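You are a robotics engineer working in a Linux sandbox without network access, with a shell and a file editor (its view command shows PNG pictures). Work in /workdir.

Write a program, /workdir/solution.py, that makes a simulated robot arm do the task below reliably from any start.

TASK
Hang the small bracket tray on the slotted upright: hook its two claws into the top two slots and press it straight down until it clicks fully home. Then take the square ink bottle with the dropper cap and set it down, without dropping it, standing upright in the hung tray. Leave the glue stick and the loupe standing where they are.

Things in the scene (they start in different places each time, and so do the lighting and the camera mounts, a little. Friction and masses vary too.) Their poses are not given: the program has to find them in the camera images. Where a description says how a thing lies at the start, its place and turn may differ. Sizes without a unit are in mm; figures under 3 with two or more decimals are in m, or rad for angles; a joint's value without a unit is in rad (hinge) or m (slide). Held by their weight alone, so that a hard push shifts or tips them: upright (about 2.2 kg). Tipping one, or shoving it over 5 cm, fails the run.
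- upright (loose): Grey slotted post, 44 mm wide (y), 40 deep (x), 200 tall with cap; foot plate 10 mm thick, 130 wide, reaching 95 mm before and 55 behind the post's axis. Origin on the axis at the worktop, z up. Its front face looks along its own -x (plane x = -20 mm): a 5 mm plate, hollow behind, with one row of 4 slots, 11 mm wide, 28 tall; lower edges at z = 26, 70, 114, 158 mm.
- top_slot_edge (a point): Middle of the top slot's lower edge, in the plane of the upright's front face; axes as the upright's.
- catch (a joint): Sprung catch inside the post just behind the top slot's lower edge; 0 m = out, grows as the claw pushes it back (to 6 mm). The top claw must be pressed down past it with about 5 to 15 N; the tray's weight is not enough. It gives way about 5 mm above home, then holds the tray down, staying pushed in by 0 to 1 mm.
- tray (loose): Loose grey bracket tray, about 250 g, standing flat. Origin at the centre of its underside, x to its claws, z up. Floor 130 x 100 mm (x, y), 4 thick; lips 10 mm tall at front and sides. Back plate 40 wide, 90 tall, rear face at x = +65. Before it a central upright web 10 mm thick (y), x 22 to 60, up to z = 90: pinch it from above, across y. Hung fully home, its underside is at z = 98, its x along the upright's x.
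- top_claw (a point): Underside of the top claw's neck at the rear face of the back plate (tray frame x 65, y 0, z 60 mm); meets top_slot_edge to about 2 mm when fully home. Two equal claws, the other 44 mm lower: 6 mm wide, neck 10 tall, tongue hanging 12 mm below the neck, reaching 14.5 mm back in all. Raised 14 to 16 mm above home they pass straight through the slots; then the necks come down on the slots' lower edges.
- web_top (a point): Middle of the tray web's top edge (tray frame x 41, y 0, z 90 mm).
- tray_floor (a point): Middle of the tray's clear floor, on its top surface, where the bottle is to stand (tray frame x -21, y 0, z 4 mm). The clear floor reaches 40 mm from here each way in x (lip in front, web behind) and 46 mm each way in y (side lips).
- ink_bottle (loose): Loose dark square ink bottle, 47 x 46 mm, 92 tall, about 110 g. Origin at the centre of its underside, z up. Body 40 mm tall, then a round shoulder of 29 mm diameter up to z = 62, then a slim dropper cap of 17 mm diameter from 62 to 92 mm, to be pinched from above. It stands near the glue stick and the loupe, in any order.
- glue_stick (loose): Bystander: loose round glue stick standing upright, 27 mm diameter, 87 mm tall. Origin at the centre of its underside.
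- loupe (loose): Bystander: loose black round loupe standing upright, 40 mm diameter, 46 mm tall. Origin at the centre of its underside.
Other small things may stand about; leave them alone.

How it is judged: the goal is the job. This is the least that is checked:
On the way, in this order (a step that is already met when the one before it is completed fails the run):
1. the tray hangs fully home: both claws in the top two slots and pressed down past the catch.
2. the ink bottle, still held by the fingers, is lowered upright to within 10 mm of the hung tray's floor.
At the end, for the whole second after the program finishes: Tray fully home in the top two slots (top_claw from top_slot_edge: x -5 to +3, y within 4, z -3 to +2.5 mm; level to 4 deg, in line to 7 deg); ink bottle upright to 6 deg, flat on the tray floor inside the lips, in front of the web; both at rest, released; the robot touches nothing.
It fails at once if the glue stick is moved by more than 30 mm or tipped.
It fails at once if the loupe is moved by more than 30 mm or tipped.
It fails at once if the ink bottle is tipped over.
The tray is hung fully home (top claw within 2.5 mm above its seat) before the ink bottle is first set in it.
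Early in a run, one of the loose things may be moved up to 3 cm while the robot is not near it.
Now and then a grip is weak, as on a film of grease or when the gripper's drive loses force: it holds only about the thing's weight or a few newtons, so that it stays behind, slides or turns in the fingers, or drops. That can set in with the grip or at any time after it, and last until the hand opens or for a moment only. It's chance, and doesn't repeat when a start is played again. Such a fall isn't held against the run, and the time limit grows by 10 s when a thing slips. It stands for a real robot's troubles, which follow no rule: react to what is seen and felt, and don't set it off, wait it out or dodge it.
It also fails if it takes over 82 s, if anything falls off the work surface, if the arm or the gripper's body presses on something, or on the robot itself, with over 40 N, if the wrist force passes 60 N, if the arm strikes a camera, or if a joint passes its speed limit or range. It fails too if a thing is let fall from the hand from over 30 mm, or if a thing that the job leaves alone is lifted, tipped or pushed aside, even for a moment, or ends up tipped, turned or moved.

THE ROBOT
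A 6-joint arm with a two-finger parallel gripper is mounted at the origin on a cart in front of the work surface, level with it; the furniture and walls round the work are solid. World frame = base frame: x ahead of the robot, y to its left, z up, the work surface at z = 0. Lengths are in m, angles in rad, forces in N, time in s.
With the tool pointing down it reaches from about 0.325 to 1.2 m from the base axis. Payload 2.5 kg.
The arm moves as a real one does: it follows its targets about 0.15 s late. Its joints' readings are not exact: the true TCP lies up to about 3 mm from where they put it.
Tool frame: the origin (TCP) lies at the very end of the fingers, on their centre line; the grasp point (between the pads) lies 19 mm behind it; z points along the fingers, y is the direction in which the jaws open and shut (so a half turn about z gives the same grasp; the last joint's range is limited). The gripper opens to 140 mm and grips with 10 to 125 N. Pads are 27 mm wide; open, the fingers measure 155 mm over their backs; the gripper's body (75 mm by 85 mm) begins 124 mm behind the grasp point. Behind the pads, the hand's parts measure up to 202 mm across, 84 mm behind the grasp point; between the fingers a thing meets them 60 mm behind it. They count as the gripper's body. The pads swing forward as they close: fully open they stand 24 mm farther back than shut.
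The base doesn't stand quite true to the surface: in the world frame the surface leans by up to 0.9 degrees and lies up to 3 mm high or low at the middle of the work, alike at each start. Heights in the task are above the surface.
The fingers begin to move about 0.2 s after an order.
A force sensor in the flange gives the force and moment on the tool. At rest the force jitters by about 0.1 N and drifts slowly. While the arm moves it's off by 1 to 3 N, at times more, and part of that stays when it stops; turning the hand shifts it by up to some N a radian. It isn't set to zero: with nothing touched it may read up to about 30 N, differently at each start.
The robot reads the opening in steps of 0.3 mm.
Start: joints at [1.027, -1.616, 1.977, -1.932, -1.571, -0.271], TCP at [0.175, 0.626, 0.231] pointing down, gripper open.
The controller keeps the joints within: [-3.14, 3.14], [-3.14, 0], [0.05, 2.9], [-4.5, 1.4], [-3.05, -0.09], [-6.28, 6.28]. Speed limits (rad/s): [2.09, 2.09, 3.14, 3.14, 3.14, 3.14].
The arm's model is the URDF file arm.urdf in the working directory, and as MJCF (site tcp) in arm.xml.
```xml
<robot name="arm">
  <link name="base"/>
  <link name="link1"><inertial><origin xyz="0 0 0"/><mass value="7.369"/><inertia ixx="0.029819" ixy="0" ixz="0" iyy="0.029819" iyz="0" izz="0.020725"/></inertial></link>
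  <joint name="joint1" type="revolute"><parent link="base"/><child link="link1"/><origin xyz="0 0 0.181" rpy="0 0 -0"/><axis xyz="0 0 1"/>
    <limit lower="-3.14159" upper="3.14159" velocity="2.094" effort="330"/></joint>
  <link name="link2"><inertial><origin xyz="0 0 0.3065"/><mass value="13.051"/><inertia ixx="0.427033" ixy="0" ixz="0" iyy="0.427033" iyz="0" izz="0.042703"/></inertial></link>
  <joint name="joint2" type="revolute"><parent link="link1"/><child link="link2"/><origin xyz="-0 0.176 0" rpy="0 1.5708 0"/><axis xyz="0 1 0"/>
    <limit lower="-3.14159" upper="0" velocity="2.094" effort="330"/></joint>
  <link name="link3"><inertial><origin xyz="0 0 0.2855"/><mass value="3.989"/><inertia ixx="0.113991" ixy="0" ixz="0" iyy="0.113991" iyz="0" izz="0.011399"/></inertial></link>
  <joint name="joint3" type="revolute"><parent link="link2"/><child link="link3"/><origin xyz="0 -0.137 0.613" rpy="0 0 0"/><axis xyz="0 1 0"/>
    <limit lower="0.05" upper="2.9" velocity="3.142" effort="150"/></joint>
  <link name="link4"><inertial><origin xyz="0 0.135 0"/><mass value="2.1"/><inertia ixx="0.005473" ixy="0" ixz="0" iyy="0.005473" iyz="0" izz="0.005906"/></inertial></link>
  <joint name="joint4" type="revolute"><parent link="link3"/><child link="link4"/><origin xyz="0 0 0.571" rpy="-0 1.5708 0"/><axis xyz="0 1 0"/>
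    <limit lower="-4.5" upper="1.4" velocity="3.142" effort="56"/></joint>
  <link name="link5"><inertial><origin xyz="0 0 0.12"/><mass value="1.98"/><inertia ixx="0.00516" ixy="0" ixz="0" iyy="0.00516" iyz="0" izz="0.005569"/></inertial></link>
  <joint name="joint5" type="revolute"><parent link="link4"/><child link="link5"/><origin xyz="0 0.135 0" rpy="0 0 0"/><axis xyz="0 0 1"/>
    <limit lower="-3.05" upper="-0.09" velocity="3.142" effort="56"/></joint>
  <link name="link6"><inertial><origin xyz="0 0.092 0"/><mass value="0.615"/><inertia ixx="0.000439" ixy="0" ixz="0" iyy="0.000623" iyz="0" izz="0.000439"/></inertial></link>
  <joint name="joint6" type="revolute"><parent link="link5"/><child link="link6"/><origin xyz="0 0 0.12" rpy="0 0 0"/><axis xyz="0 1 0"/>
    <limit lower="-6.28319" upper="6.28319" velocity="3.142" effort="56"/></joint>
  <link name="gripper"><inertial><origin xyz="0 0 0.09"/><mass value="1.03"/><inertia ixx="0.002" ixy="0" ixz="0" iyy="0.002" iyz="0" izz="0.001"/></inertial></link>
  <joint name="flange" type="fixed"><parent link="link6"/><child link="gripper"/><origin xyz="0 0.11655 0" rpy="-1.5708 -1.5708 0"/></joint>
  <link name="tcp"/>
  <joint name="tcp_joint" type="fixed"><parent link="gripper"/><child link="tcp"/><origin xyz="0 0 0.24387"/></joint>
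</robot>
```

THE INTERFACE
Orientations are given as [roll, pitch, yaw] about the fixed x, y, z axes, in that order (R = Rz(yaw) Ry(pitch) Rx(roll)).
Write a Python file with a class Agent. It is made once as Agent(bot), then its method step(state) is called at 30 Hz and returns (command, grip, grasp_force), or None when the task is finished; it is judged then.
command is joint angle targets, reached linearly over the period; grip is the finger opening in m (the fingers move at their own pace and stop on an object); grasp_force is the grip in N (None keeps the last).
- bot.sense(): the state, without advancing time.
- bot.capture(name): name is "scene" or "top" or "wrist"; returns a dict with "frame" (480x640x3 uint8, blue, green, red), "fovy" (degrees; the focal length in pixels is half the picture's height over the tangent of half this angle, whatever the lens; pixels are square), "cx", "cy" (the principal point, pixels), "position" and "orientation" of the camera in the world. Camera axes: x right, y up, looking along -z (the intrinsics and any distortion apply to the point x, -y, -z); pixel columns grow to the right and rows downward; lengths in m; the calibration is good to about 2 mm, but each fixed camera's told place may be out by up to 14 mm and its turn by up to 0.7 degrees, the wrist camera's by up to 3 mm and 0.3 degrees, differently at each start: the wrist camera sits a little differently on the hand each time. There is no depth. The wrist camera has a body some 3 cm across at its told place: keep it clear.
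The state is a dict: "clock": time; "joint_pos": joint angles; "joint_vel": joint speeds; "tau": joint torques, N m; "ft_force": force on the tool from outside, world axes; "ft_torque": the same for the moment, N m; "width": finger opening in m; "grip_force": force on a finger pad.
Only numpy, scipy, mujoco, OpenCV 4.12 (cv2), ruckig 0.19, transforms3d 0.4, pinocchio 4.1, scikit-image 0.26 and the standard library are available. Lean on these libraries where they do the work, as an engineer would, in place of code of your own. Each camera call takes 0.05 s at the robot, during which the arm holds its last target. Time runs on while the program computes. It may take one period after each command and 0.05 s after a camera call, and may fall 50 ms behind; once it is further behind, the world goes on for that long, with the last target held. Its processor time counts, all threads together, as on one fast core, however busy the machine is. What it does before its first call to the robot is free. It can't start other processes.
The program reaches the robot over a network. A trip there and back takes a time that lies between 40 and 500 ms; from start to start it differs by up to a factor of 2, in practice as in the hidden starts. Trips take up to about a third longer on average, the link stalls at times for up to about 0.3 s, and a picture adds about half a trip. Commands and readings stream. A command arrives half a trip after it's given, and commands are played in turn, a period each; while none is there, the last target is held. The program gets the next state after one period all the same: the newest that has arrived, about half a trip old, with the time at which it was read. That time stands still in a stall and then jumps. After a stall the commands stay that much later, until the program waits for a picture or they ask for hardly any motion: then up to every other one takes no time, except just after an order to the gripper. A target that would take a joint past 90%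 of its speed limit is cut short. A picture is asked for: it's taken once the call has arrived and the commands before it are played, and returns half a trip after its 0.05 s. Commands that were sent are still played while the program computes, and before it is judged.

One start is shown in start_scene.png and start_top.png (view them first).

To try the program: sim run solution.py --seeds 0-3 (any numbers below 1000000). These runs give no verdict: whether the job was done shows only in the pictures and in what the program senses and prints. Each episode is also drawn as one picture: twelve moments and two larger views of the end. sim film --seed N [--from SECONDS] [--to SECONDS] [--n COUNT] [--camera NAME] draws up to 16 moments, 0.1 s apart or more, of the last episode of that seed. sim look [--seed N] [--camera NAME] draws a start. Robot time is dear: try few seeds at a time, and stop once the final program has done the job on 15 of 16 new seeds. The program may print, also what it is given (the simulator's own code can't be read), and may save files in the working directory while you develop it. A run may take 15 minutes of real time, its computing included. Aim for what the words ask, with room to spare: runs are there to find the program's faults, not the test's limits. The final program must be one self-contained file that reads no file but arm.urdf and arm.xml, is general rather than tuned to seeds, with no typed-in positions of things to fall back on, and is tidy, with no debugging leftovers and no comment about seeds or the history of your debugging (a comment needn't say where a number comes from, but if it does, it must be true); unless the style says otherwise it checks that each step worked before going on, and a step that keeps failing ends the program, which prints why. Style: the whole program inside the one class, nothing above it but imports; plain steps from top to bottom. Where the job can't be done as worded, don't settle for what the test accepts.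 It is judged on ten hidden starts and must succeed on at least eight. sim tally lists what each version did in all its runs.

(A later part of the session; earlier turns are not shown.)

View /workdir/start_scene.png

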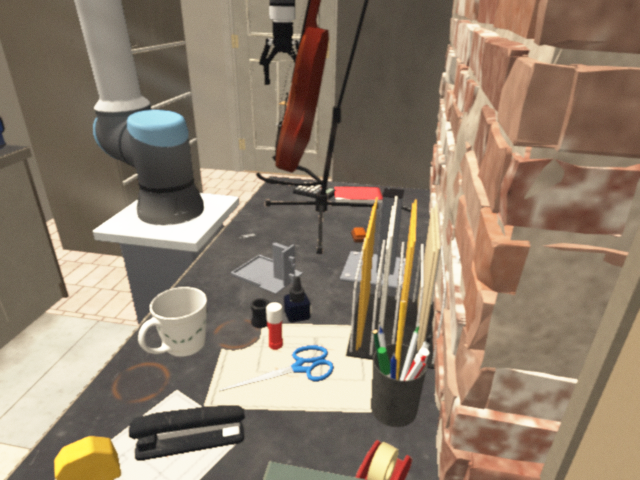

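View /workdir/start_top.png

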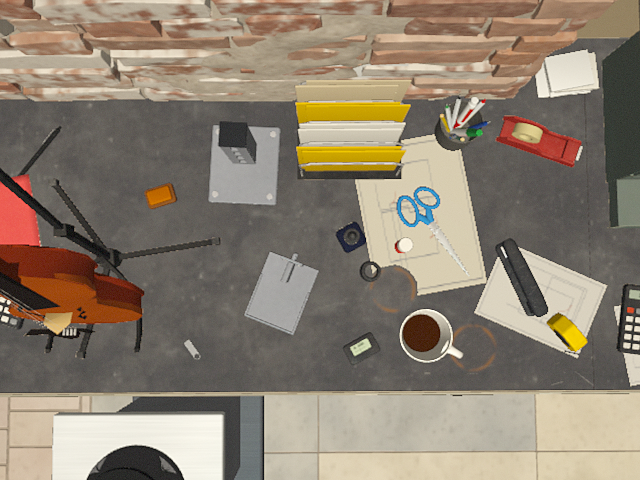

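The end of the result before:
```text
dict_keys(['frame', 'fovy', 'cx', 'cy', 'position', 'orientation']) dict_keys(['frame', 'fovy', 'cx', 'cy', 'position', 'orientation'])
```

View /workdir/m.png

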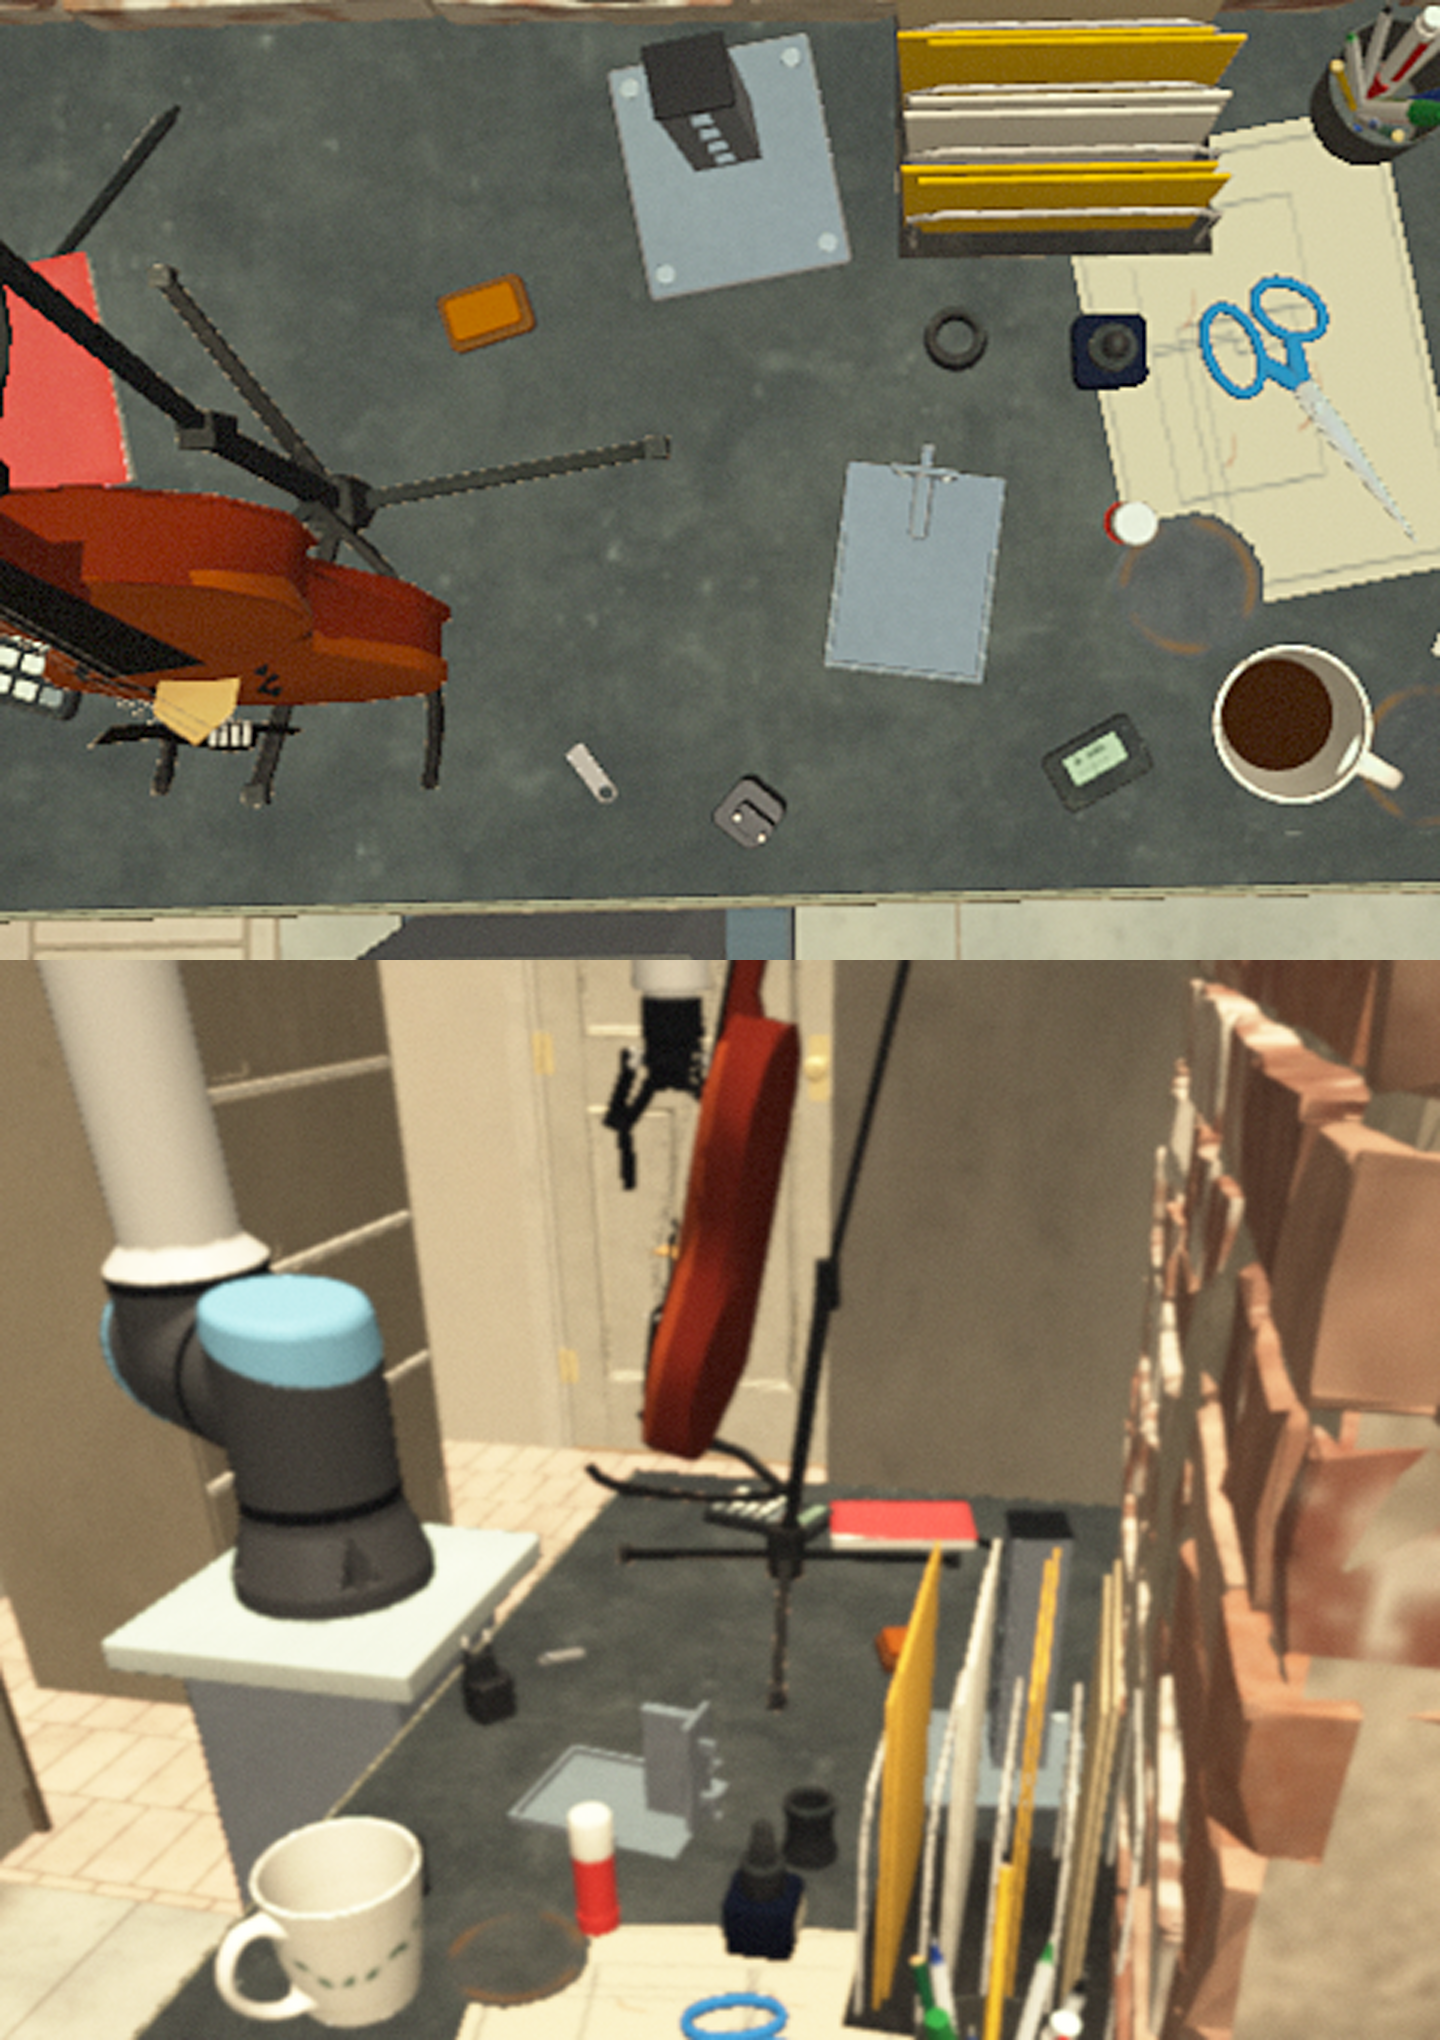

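```bash
cd /workdir; cat > u.py <<'E'
import cv2,numpy as np,pickle,glob,mujoco
from scipy.spatial.transform import Rotation as Rot
np.set_printoptions(precision=4,suppress=True,linewidth=150)
def cam(c):
    R=Rot.from_euler('xyz',c['orientation']).as_matrix()@np.diag([1,-1,-1]); f=240/np.tan(np.radians(c['fovy'])/2)
    return R,np.array(c['position']),f,np.array([c['cx'],c['cy']])
def ray(c,uv):
    R,p,f,pp=cam(c); d=R@np.r_[(np.array(uv)-pp)/f,1]; return p,d/np.linalg.norm(d)
def onz(c,uv,z):
    p,d=ray(c,uv); return p+d*(z-p[2])/d[2]
def proj(c,P):
    R,p,f,pp=cam(c); X=(np.atleast_2d(P)-p)@R; return X[:,:2]/X[:,2:]*f+pp
def tri(*a):
    A=0;b=0
    for c,uv in a:
        p,d=ray(c,uv); M=np.eye(3)-np.outer(d,d); A=A+M;b=b+M@p
    return np.linalg.solve(A,b)
m=mujoco.MjModel.from_xml_path('arm.xml');dd=mujoco.MjData(m)
def fk(q):
    dd.qpos[:]=q; mujoco.mj_kinematics(m,dd); return dd.site_xpos[0].copy(),dd.site_xmat[0].reshape(3,3).copy()
E
python3 -c "
from u import *
o=pickle.load(open(sorted(glob.glob('d/p0*'))[0],'rb'))
T=lambda x,y:(o['top'],(x/3,y/3+80)); S=lambda x,y:(o['scene'],(x/3+60,(y-960)/3))
print(o['top']['position'])
print('hub',tri(T(345,495),S(785,1540)))
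print('clamp',tri(T(205,432),S(826,1280)))
print('cradle tip',tri(T(430,785),S(592,1468)))
print('viol bottom',tri(T(445,640),S(675,1445)))
print('bridge',tri(T(195,720),S(660,1250)))
print('post top',tri(T(688,75),S(1040,1525)))
print('folder',tri(T(900,32),S(1057,1550)),tri(T(902,168),S(937,1548)),tri(T(1228,175),S(888,1720)),tri(T(1245,35),S(1005,1865)))
for n,uv in dict(wall=(500,15),wall2=(850,15),tray=(915,570),ink=(1105,350),sorterL=(900,255),sorterR=(1210,255),foot=(660,447),mug=(1280,720),edge=(700,900)).items(): print(n,onz(*T(*uv),0))
for z in (.3,.4,.5,.6): print(z,onz(*T(0,490),z),onz(*T(0,600),z),onz(*T(0,260),z))
for y in (0,.05,.1):
  for uv in ((770,1020),(745,962),(905,962)):
    p,d=ray(*S(*uv)); print(p+d*(y-p[1])/d[1])
p,R=fk(o['st']['joint_pos']); print(p,R); Rc,pc,f,pp=cam(o['wrist']); print(R.T@(pc-p),R.T@Rc,f); print(dd.xpos)
"
```

```text
[ 0.4165 -0.3144  1.417 ]
hub [0.4384 0.0531 0.0549]
clamp [0.4697 0.0591 0.2922]
cradle tip [ 0.2753 -0.0142  0.1367]
viol bottom [ 0.3582 -0.0314  0.1701]
bridge [0.3265 0.0586 0.3105]
post top [ 0.6689 -0.1722  0.1828]
folder [ 0.683  -0.2905  0.2159] [ 0.6093 -0.2898  0.2102] [ 0.6057 -0.4686  0.1869] [ 0.6861 -0.4903  0.1211]
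wall [ 0.7389 -0.0335  0.    ]
wall2 [ 0.7351 -0.2553  0.    ]
tray [ 0.3826 -0.2902  0.    ]
ink [ 0.519  -0.4127  0.    ]
sorterL [ 0.5816 -0.2843  0.    ]
sorterR [ 0.578  -0.4804  0.    ]
foot [ 0.463 -0.131  0.   ]
mug [ 0.2841 -0.5176  0.    ]
edge [ 0.1793 -0.1521  0.    ]
0.3 [0.438  0.1568 0.3   ] [0.3836 0.1569 0.3   ] [0.5523 0.1565 0.3   ]
0.4 [0.4361 0.1146 0.4   ] [0.3866 0.1147 0.4   ] [0.5401 0.1143 0.4   ]
0.5 [0.4341 0.0724 0.5   ] [0.3895 0.0725 0.5   ] [0.5279 0.0722 0.5   ]
0.6 [0.4322 0.0302 0.6   ] [0.3925 0.0303 0.6   ] [0.5158 0.03   0.6   ]
[0.4399 0.     0.4918]
[0.4214 0.     0.5291]
[0.538  0.     0.5299]
[0.4285 0.05   0.4886]
[0.4091 0.05   0.5277]
[0.5311 0.05   0.5286]
[0.4171 0.1    0.4855]
[0.3969 0.1    0.5262]
[0.5242 0.1    0.5272]
[0.1751 0.626  0.2312] [[ 0.2694  0.963   0.    ]
 [ 0.963  -0.2694 -0.    ]
 [-0.      0.     -1.    ]]
[ 0.0665 -0.0031 -0.2237] [[ 0.0002 -0.9797 -0.2007]
 [ 1.      0.0001  0.0007]
 [-0.0006 -0.2007  0.9797]] 419.1993729104702
[[ 0.      0.      0.    ]
 [ 0.      0.      0.181 ]
 [-0.1506  0.0911  0.181 ]
 [-0.0478 -0.0037  0.7934]
 [ 0.2286  0.4534  0.5916]
 [ 0.113   0.5233  0.5916]
 [ 0.1751  0.626   0.5916]
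 [ 0.1751  0.626   0.4751]]
```

```bash
cd /workdir; cat > p1.py <<'E'
import numpy as np, pickle, time, mujoco
from scipy.spatial.transform import Rotation as Rot
class Agent:
    def __init__(s,bot):
        s.m=mujoco.MjModel.from_xml_path('arm.xml'); s.d=mujoco.MjData(s.m)
        s.bot=bot; s.g=None; s.grip=.14; s.log=[]
    def fk(s,q):
        s.d.qpos[:]=q; mujoco.mj_kinematics(s.m,s.d); mujoco.mj_comPos(s.m,s.d)
        return s.d.site_xpos[0].copy(),s.d.site_xmat[0].reshape(3,3).copy()
    def ik(s,p,R,q):
        q=np.array(q,float); J=np.zeros((6,6))
        for i in range(100):
            a,B=s.fk(q); e=np.r_[p-a,Rot.from_matrix(R@B.T).as_rotvec()]
            if np.abs(e).max()<1e-6: break
            mujoco.mj_jacSite(s.m,s.d,J[:3],J[3:],0); dq=np.linalg.solve(J,e); q+=dq*min(1,.3/np.abs(dq).max())
        return q
    def R(s,yaw,tilt=0): return Rot.from_euler('ZY',[yaw,np.pi-tilt]).as_matrix()
    def jm(s,q,T):
        q0=s.q.copy(); n=int(T*30)
        for i in range(1,n+1):
            u=i/n; s.q=q0+(q-q0)*u**3*(10-15*u+6*u*u); yield
    def lm(s,p,R,T):
        p0,R0=s.fk(s.q); w=Rot.from_matrix(R@R0.T).as_rotvec(); n=int(T*30)
        for i in range(1,n+1):
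            u=i/n; u=u**3*(10-15*u+6*u*u); s.q=s.ik(p0+(np.array(p)-p0)*u,Rot.from_rotvec(w*u).as_matrix()@R0,s.q); yield
    def snap(s,*names):
        for i in range(12): yield
        for n in names:
            c=s.bot.capture(n); c['name']=n; c['st']=s.bot.sense(); s.log.append(c)
    def run(s):
        s.q=s.st['joint_pos'].copy()
        yield from s.snap('top')
        q=s.ik([.07,.27,.65],s.R(-1.8),s.q); print(q)
        yield from s.jm(q,2)
        yield from s.snap('scene')
        q=q.copy(); q[0]=-1.55; q[5]=1.6
        yield from s.jm(q,3)
        print(s.fk(q))
        yield from s.snap('scene','top')
        q=s.ik([.45,-.3,.3],s.R(0),q); print(q)
        yield from s.jm(q,2)
        yield from s.snap('wrist','top')
        for p,R in [([.45,-.28,.15],s.R(0)),([.5,-.38,.17],s.R(0)),([.52,-.2,.27],s.R(0)),([.56,-.18,.22],s.R(0,.3)),([.6,-.18,.24],s.R(0))]:
            yield from s.lm(p,R,1.5)
            yield from s.snap('wrist')
        s.grip=.01
        yield from s.lm([.52,-.2,.27],s.R(0),1.5)
        yield from s.snap('wrist','scene')
        pickle.dump(s.log,open('d/p1_%d.pkl'%(time.time()*10%1e6),'wb'))
    def step(s,st):
        s.st=st
        if s.g is None: s.g=s.run()
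        try: next(s.g)
        except StopIteration: return None
        return s.q,s.grip,None
E
python3 -c "
from p1 import *
from u import *
a=Agent(None);q0=np.array([1.027, -1.616, 1.977, -1.932, -1.571, -0.271])
q1=a.ik([.07,.27,.65],a.R(-1.8),q0);q2=q1.copy();q2[0]=-1.55;q2[5]=1.6;q3=a.ik([.45,-.3,.3],a.R(0),q2)
print(q1,q2,q3,a.R(0,.3))
for A,B in((q0,q1),(q1,q2),(q2,q3)):
  for u in np.linspace(0,1,5): print(a.fk(A+(B-A)*u)[0],a.d.xpos[3],a.d.xpos[4])
o=pickle.load(open(sorted(glob.glob('d/p0*'))[0],'rb'))
for z in (-.75,0,.2):print(onz(o['scene'],(60,310),z),onz(o['scene'],(25,150),z))
"
```

```text
[ 0.6435 -2.206   1.5769 -0.9417 -1.5708 -0.6981] [-1.55   -2.206   1.5769 -0.9417 -1.5708  1.6   ] [-0.9156 -1.8488  2.0427 -1.7647 -1.5708  2.226 ] [[-0.9553  0.      0.2955]
 [ 0.      1.      0.    ]
 [-0.2955  0.     -0.9553]]
[0.1753 0.6262 0.2313] [-0.0477 -0.0035  0.7934] [0.2287 0.4536 0.5917]
[0.2007 0.5611 0.3576] [-0.1014 -0.0709  0.7827] [0.2373 0.3843 0.718 ]
[0.194  0.4737 0.4748] [-0.1662 -0.1255  0.7589] [0.2135 0.2941 0.8352]
[0.1508 0.373  0.5747] [-0.2385 -0.1647  0.7225] [0.1531 0.1924 0.9352]
[0.07 0.27 0.65] [-0.3144 -0.187   0.6744] [0.055  0.09   1.0104]
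[0.07 0.27 0.65] [-0.3144 -0.187   0.6744] [0.055  0.09   1.0104]
[0.2005 0.1939 0.65  ] [-0.3658  0.0043  0.6744] [0.0939 0.0481 1.0104]
[0.2722 0.061  0.65  ] [-0.3099  0.1943  0.6744] [ 0.1052 -0.0079  1.0104]
[ 0.2641 -0.0899  0.65  ] [-0.1632  0.3274  0.6744] [ 0.0857 -0.0615  1.0104]
[ 0.1785 -0.2143  0.65  ] [0.0314 0.3644 0.6744] [ 0.041  -0.0972  1.0104]
[ 0.1785 -0.2143  0.65  ] [0.0314 0.3644 0.6744] [ 0.041  -0.0972  1.0104]
[ 0.2287 -0.2861  0.5791] [-0.0184  0.3201  0.7049] [ 0.0745 -0.1921  0.9395]
[ 0.2992 -0.3265  0.494 ] [-0.0528  0.2679  0.7312] [ 0.1321 -0.2581  0.8545]
[ 0.3773 -0.3311  0.3994] [-0.0706  0.2121  0.7531] [ 0.2015 -0.2899  0.7599]
[ 0.45 -0.3   0.3 ] [-0.0716  0.1571  0.7705] [ 0.2698 -0.2871  0.6604]
[-0.8506  0.2788 -0.75  ] [-2.8044  2.2405 -0.75  ]
[ 0.0303 -0.5021  0.    ] [-0.8046  0.3362  0.    ]
[ 0.2652 -0.7104  0.2   ] [-0.2713 -0.1717  0.2   ]
```

```bash
cd /workdir; sim run p1.py --seeds 0; cat > show.py <<'E'
from u import *
import sys
L=pickle.load(open(sorted(glob.glob(sys.argv[1]))[-1],'rb'))
I=[c['frame'] for c in L]
while len(I)%3: I.append(I[0]*0)
cv2.imwrite('m.png',np.vstack([np.hstack(I[i:i+3]) for i in range(0,len(I),3)]))
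for c in L: print(c['name'],c['st']['clock'],c['st']['ft_force'],c['st']['width'])
E
python3 show.py 'd/p1*'
```

View /workdir/m.png

```text
seed 0: ran (24.87 s)
  peaks (forces smoothed over 0.04 s; joint_speed as a share of its limit): {'wrist_N': 1.41, 'joint_speed': 0.65}
  printed:
    [ 0.64349961 -2.20596223  1.5768931  -0.94173218 -1.57079351 -0.69808937]
    (array([ 0.17849665, -0.21433281,  0.65      ]), array([[-9.99964689e-01,  8.40357428e-03,  2.79509275e-06],
           [ 8.40357430e-03,  9.99964689e-01,  6.09206168e-06],
           [-2.74379896e-06,  6.11533533e-06, -1.00000000e+00]]))
    [-0.91555406 -1.8487825   2.04272074 -1.76474482 -1.57079857  2.22604227]
seed 0 drawn, picture: /workdir/pics/film_3_0.png
1 run
top 0.5917 [  6.3308  12.6031 -20.8988] 0.14014400000000002
scene 3.2667 [  6.7654  13.0706 -21.1093] 0.14014400000000002
scene 6.9417 [ -7.044    1.0214 -21.0434] 0.14014400000000002
top 7.2083 [ -7.2351   0.8659 -20.9138] 0.14014400000000002
wrist 9.9 [ -7.3164   0.0146 -20.9092] 0.14014400000000002
top 10.175 [ -7.0605  -0.3438 -20.6842] 0.14014400000000002
wrist 12.3417 [ -6.5105   0.1796 -21.0358] 0.14014400000000002
wrist 14.525 [ -7.5457   0.7421 -20.6738] 0.14014400000000002
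wrist 16.7167 [ -7.3266   0.484  -20.6378] 0.14014400000000002
wrist 18.8917 [ -6.1267   0.2736 -23.4887] 0.14014400000000002
wrist 21.075 [ -6.8472   0.6821 -21.2668] 0.14014400000000002
wrist 23.2417 [ -6.6938   0.4097 -20.7341] 0.010032000000000001
scene 23.5083 [ -6.4907   0.649  -20.6779] 0.010032000000000001
```

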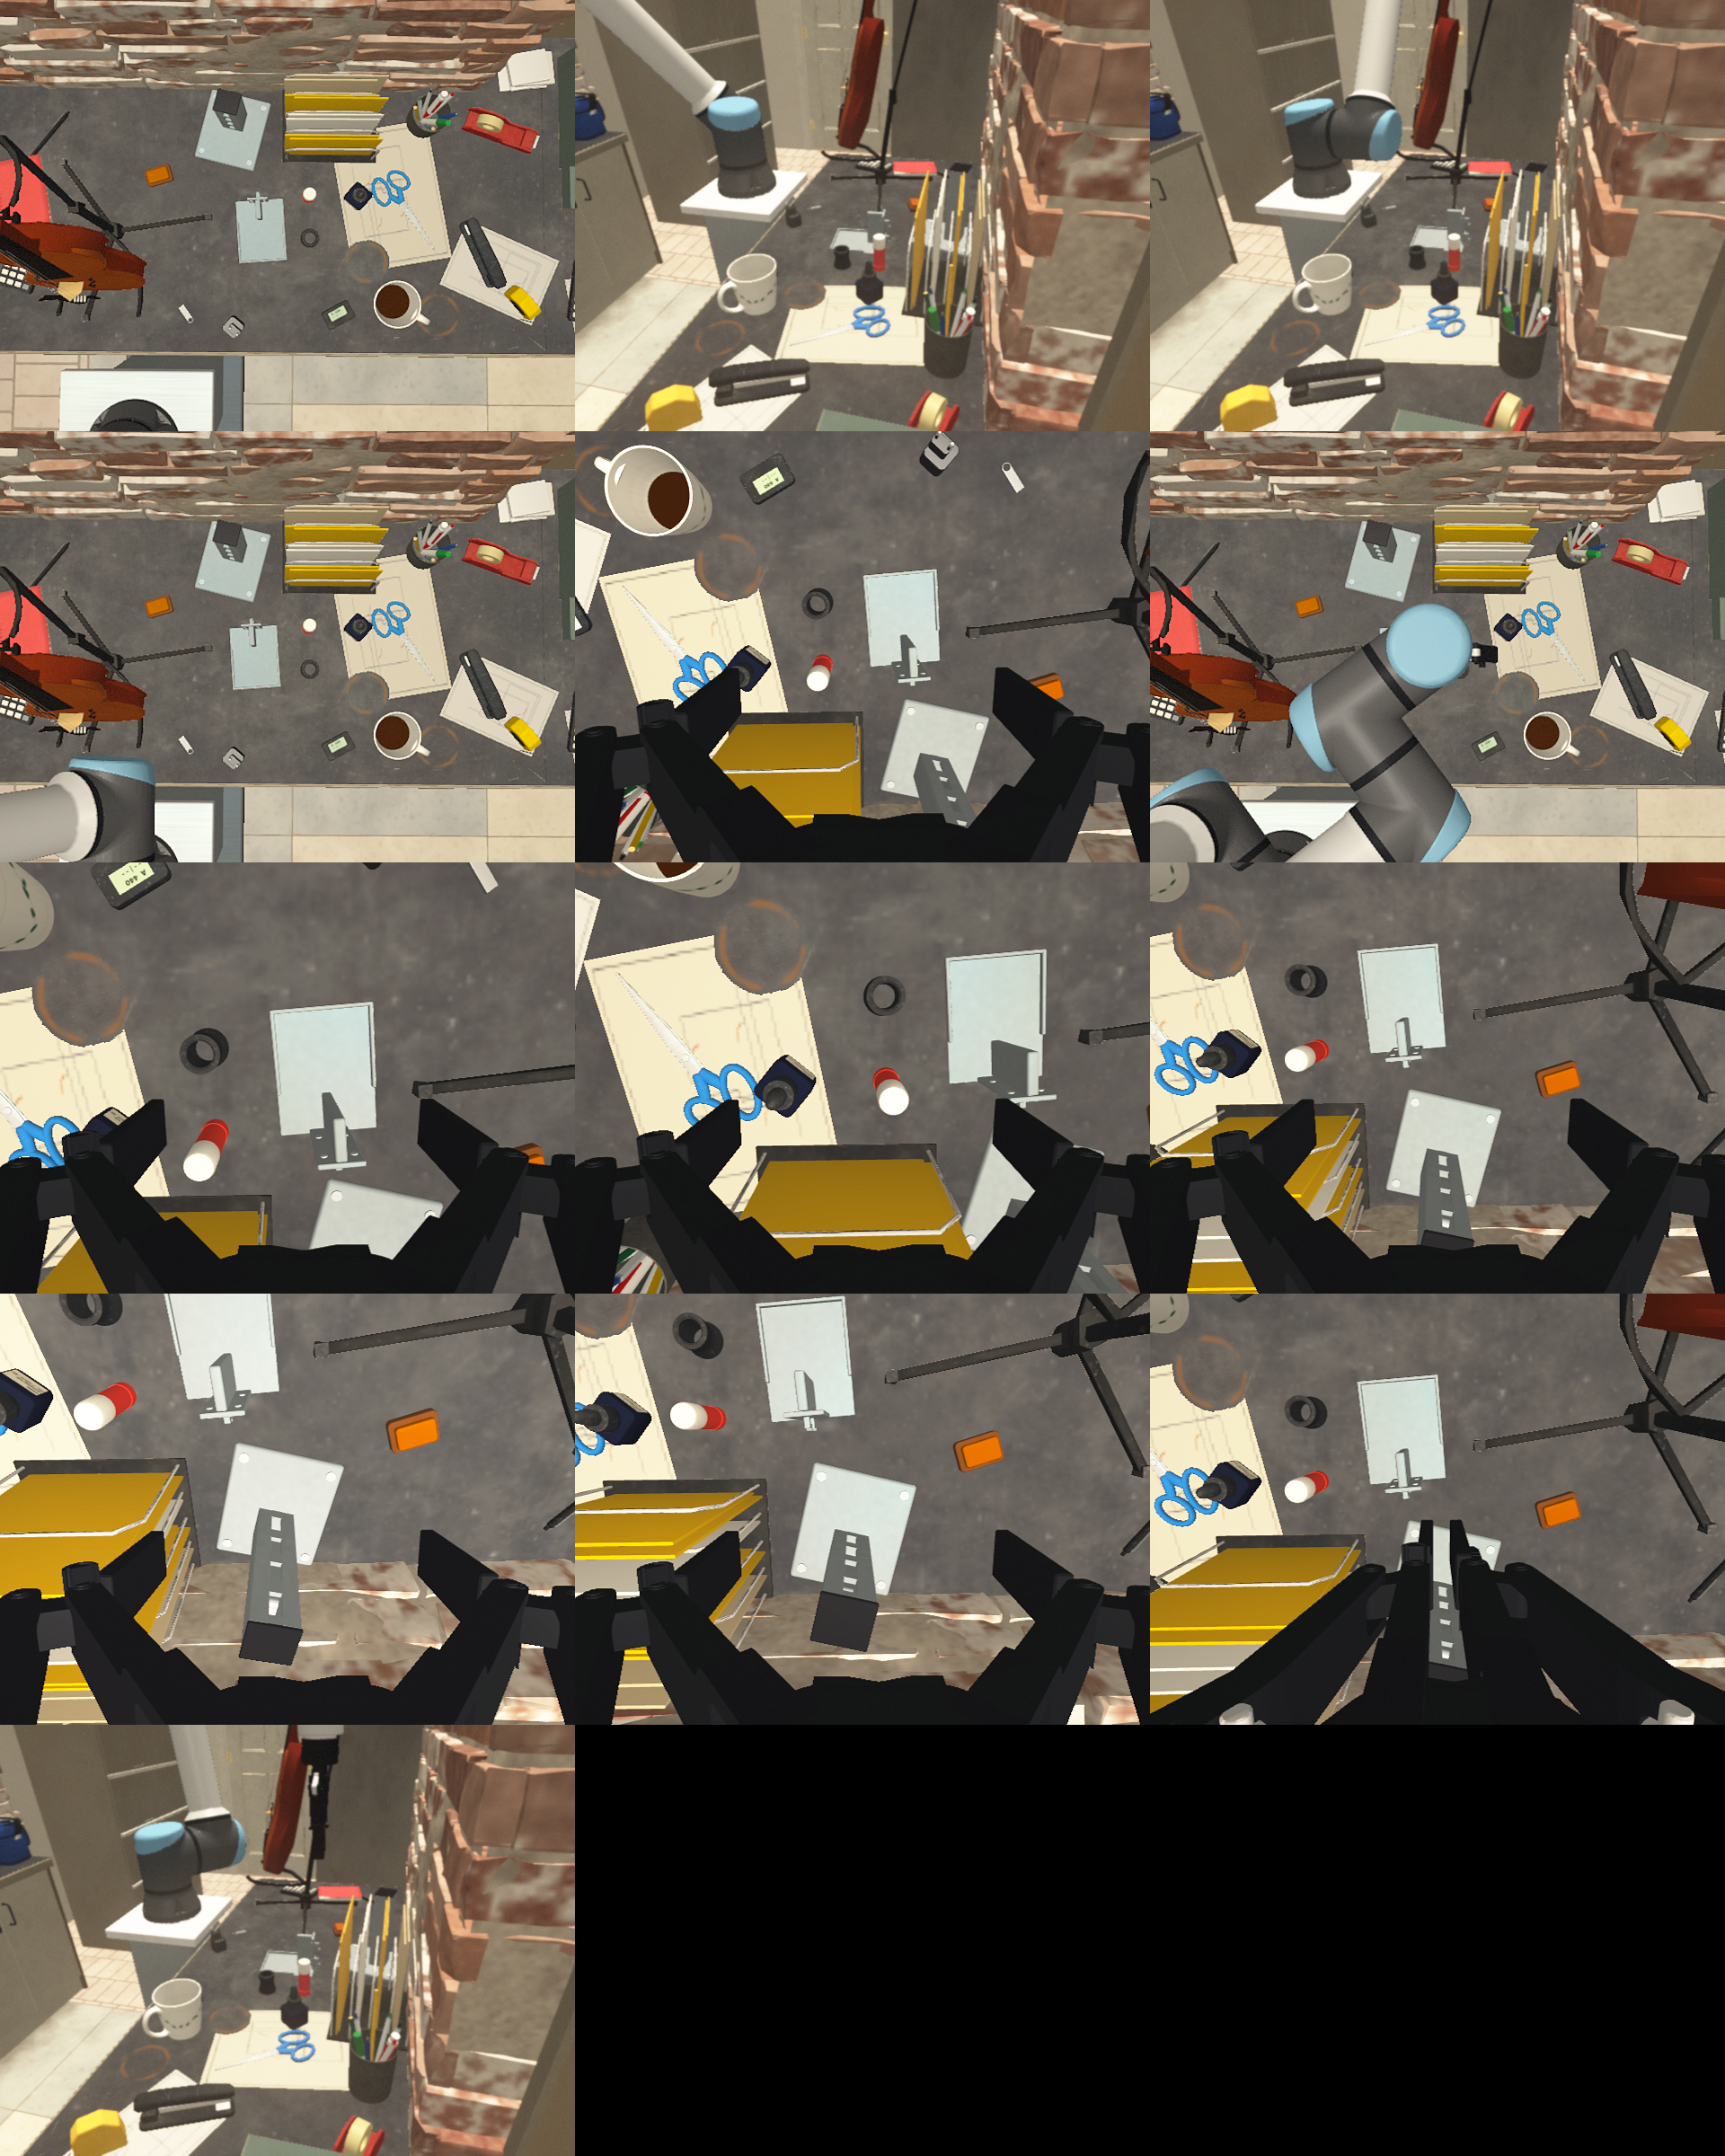

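```bash
cd /workdir; python3 -c "
from u import *
L=pickle.load(open(sorted(glob.glob('d/p1*'))[-1],'rb'))
z=lambda i,x,y,w,h,k:cv2.resize(L[i]['frame'][y:y+h,x:x+w],None,fx=k,fy=k,interpolation=cv2.INTER_CUBIC)
cv2.imwrite('m.png',np.vstack([np.hstack([z(6,270,140,200,225,4),z(7,380,80,200,225,4)]),np.hstack([z(9,210,150,200,275,4),np.vstack([z(7,180,190,100,80,8),z(9,0,50,100,80,8)[:460]])])]))"
```

View /workdir/m.png

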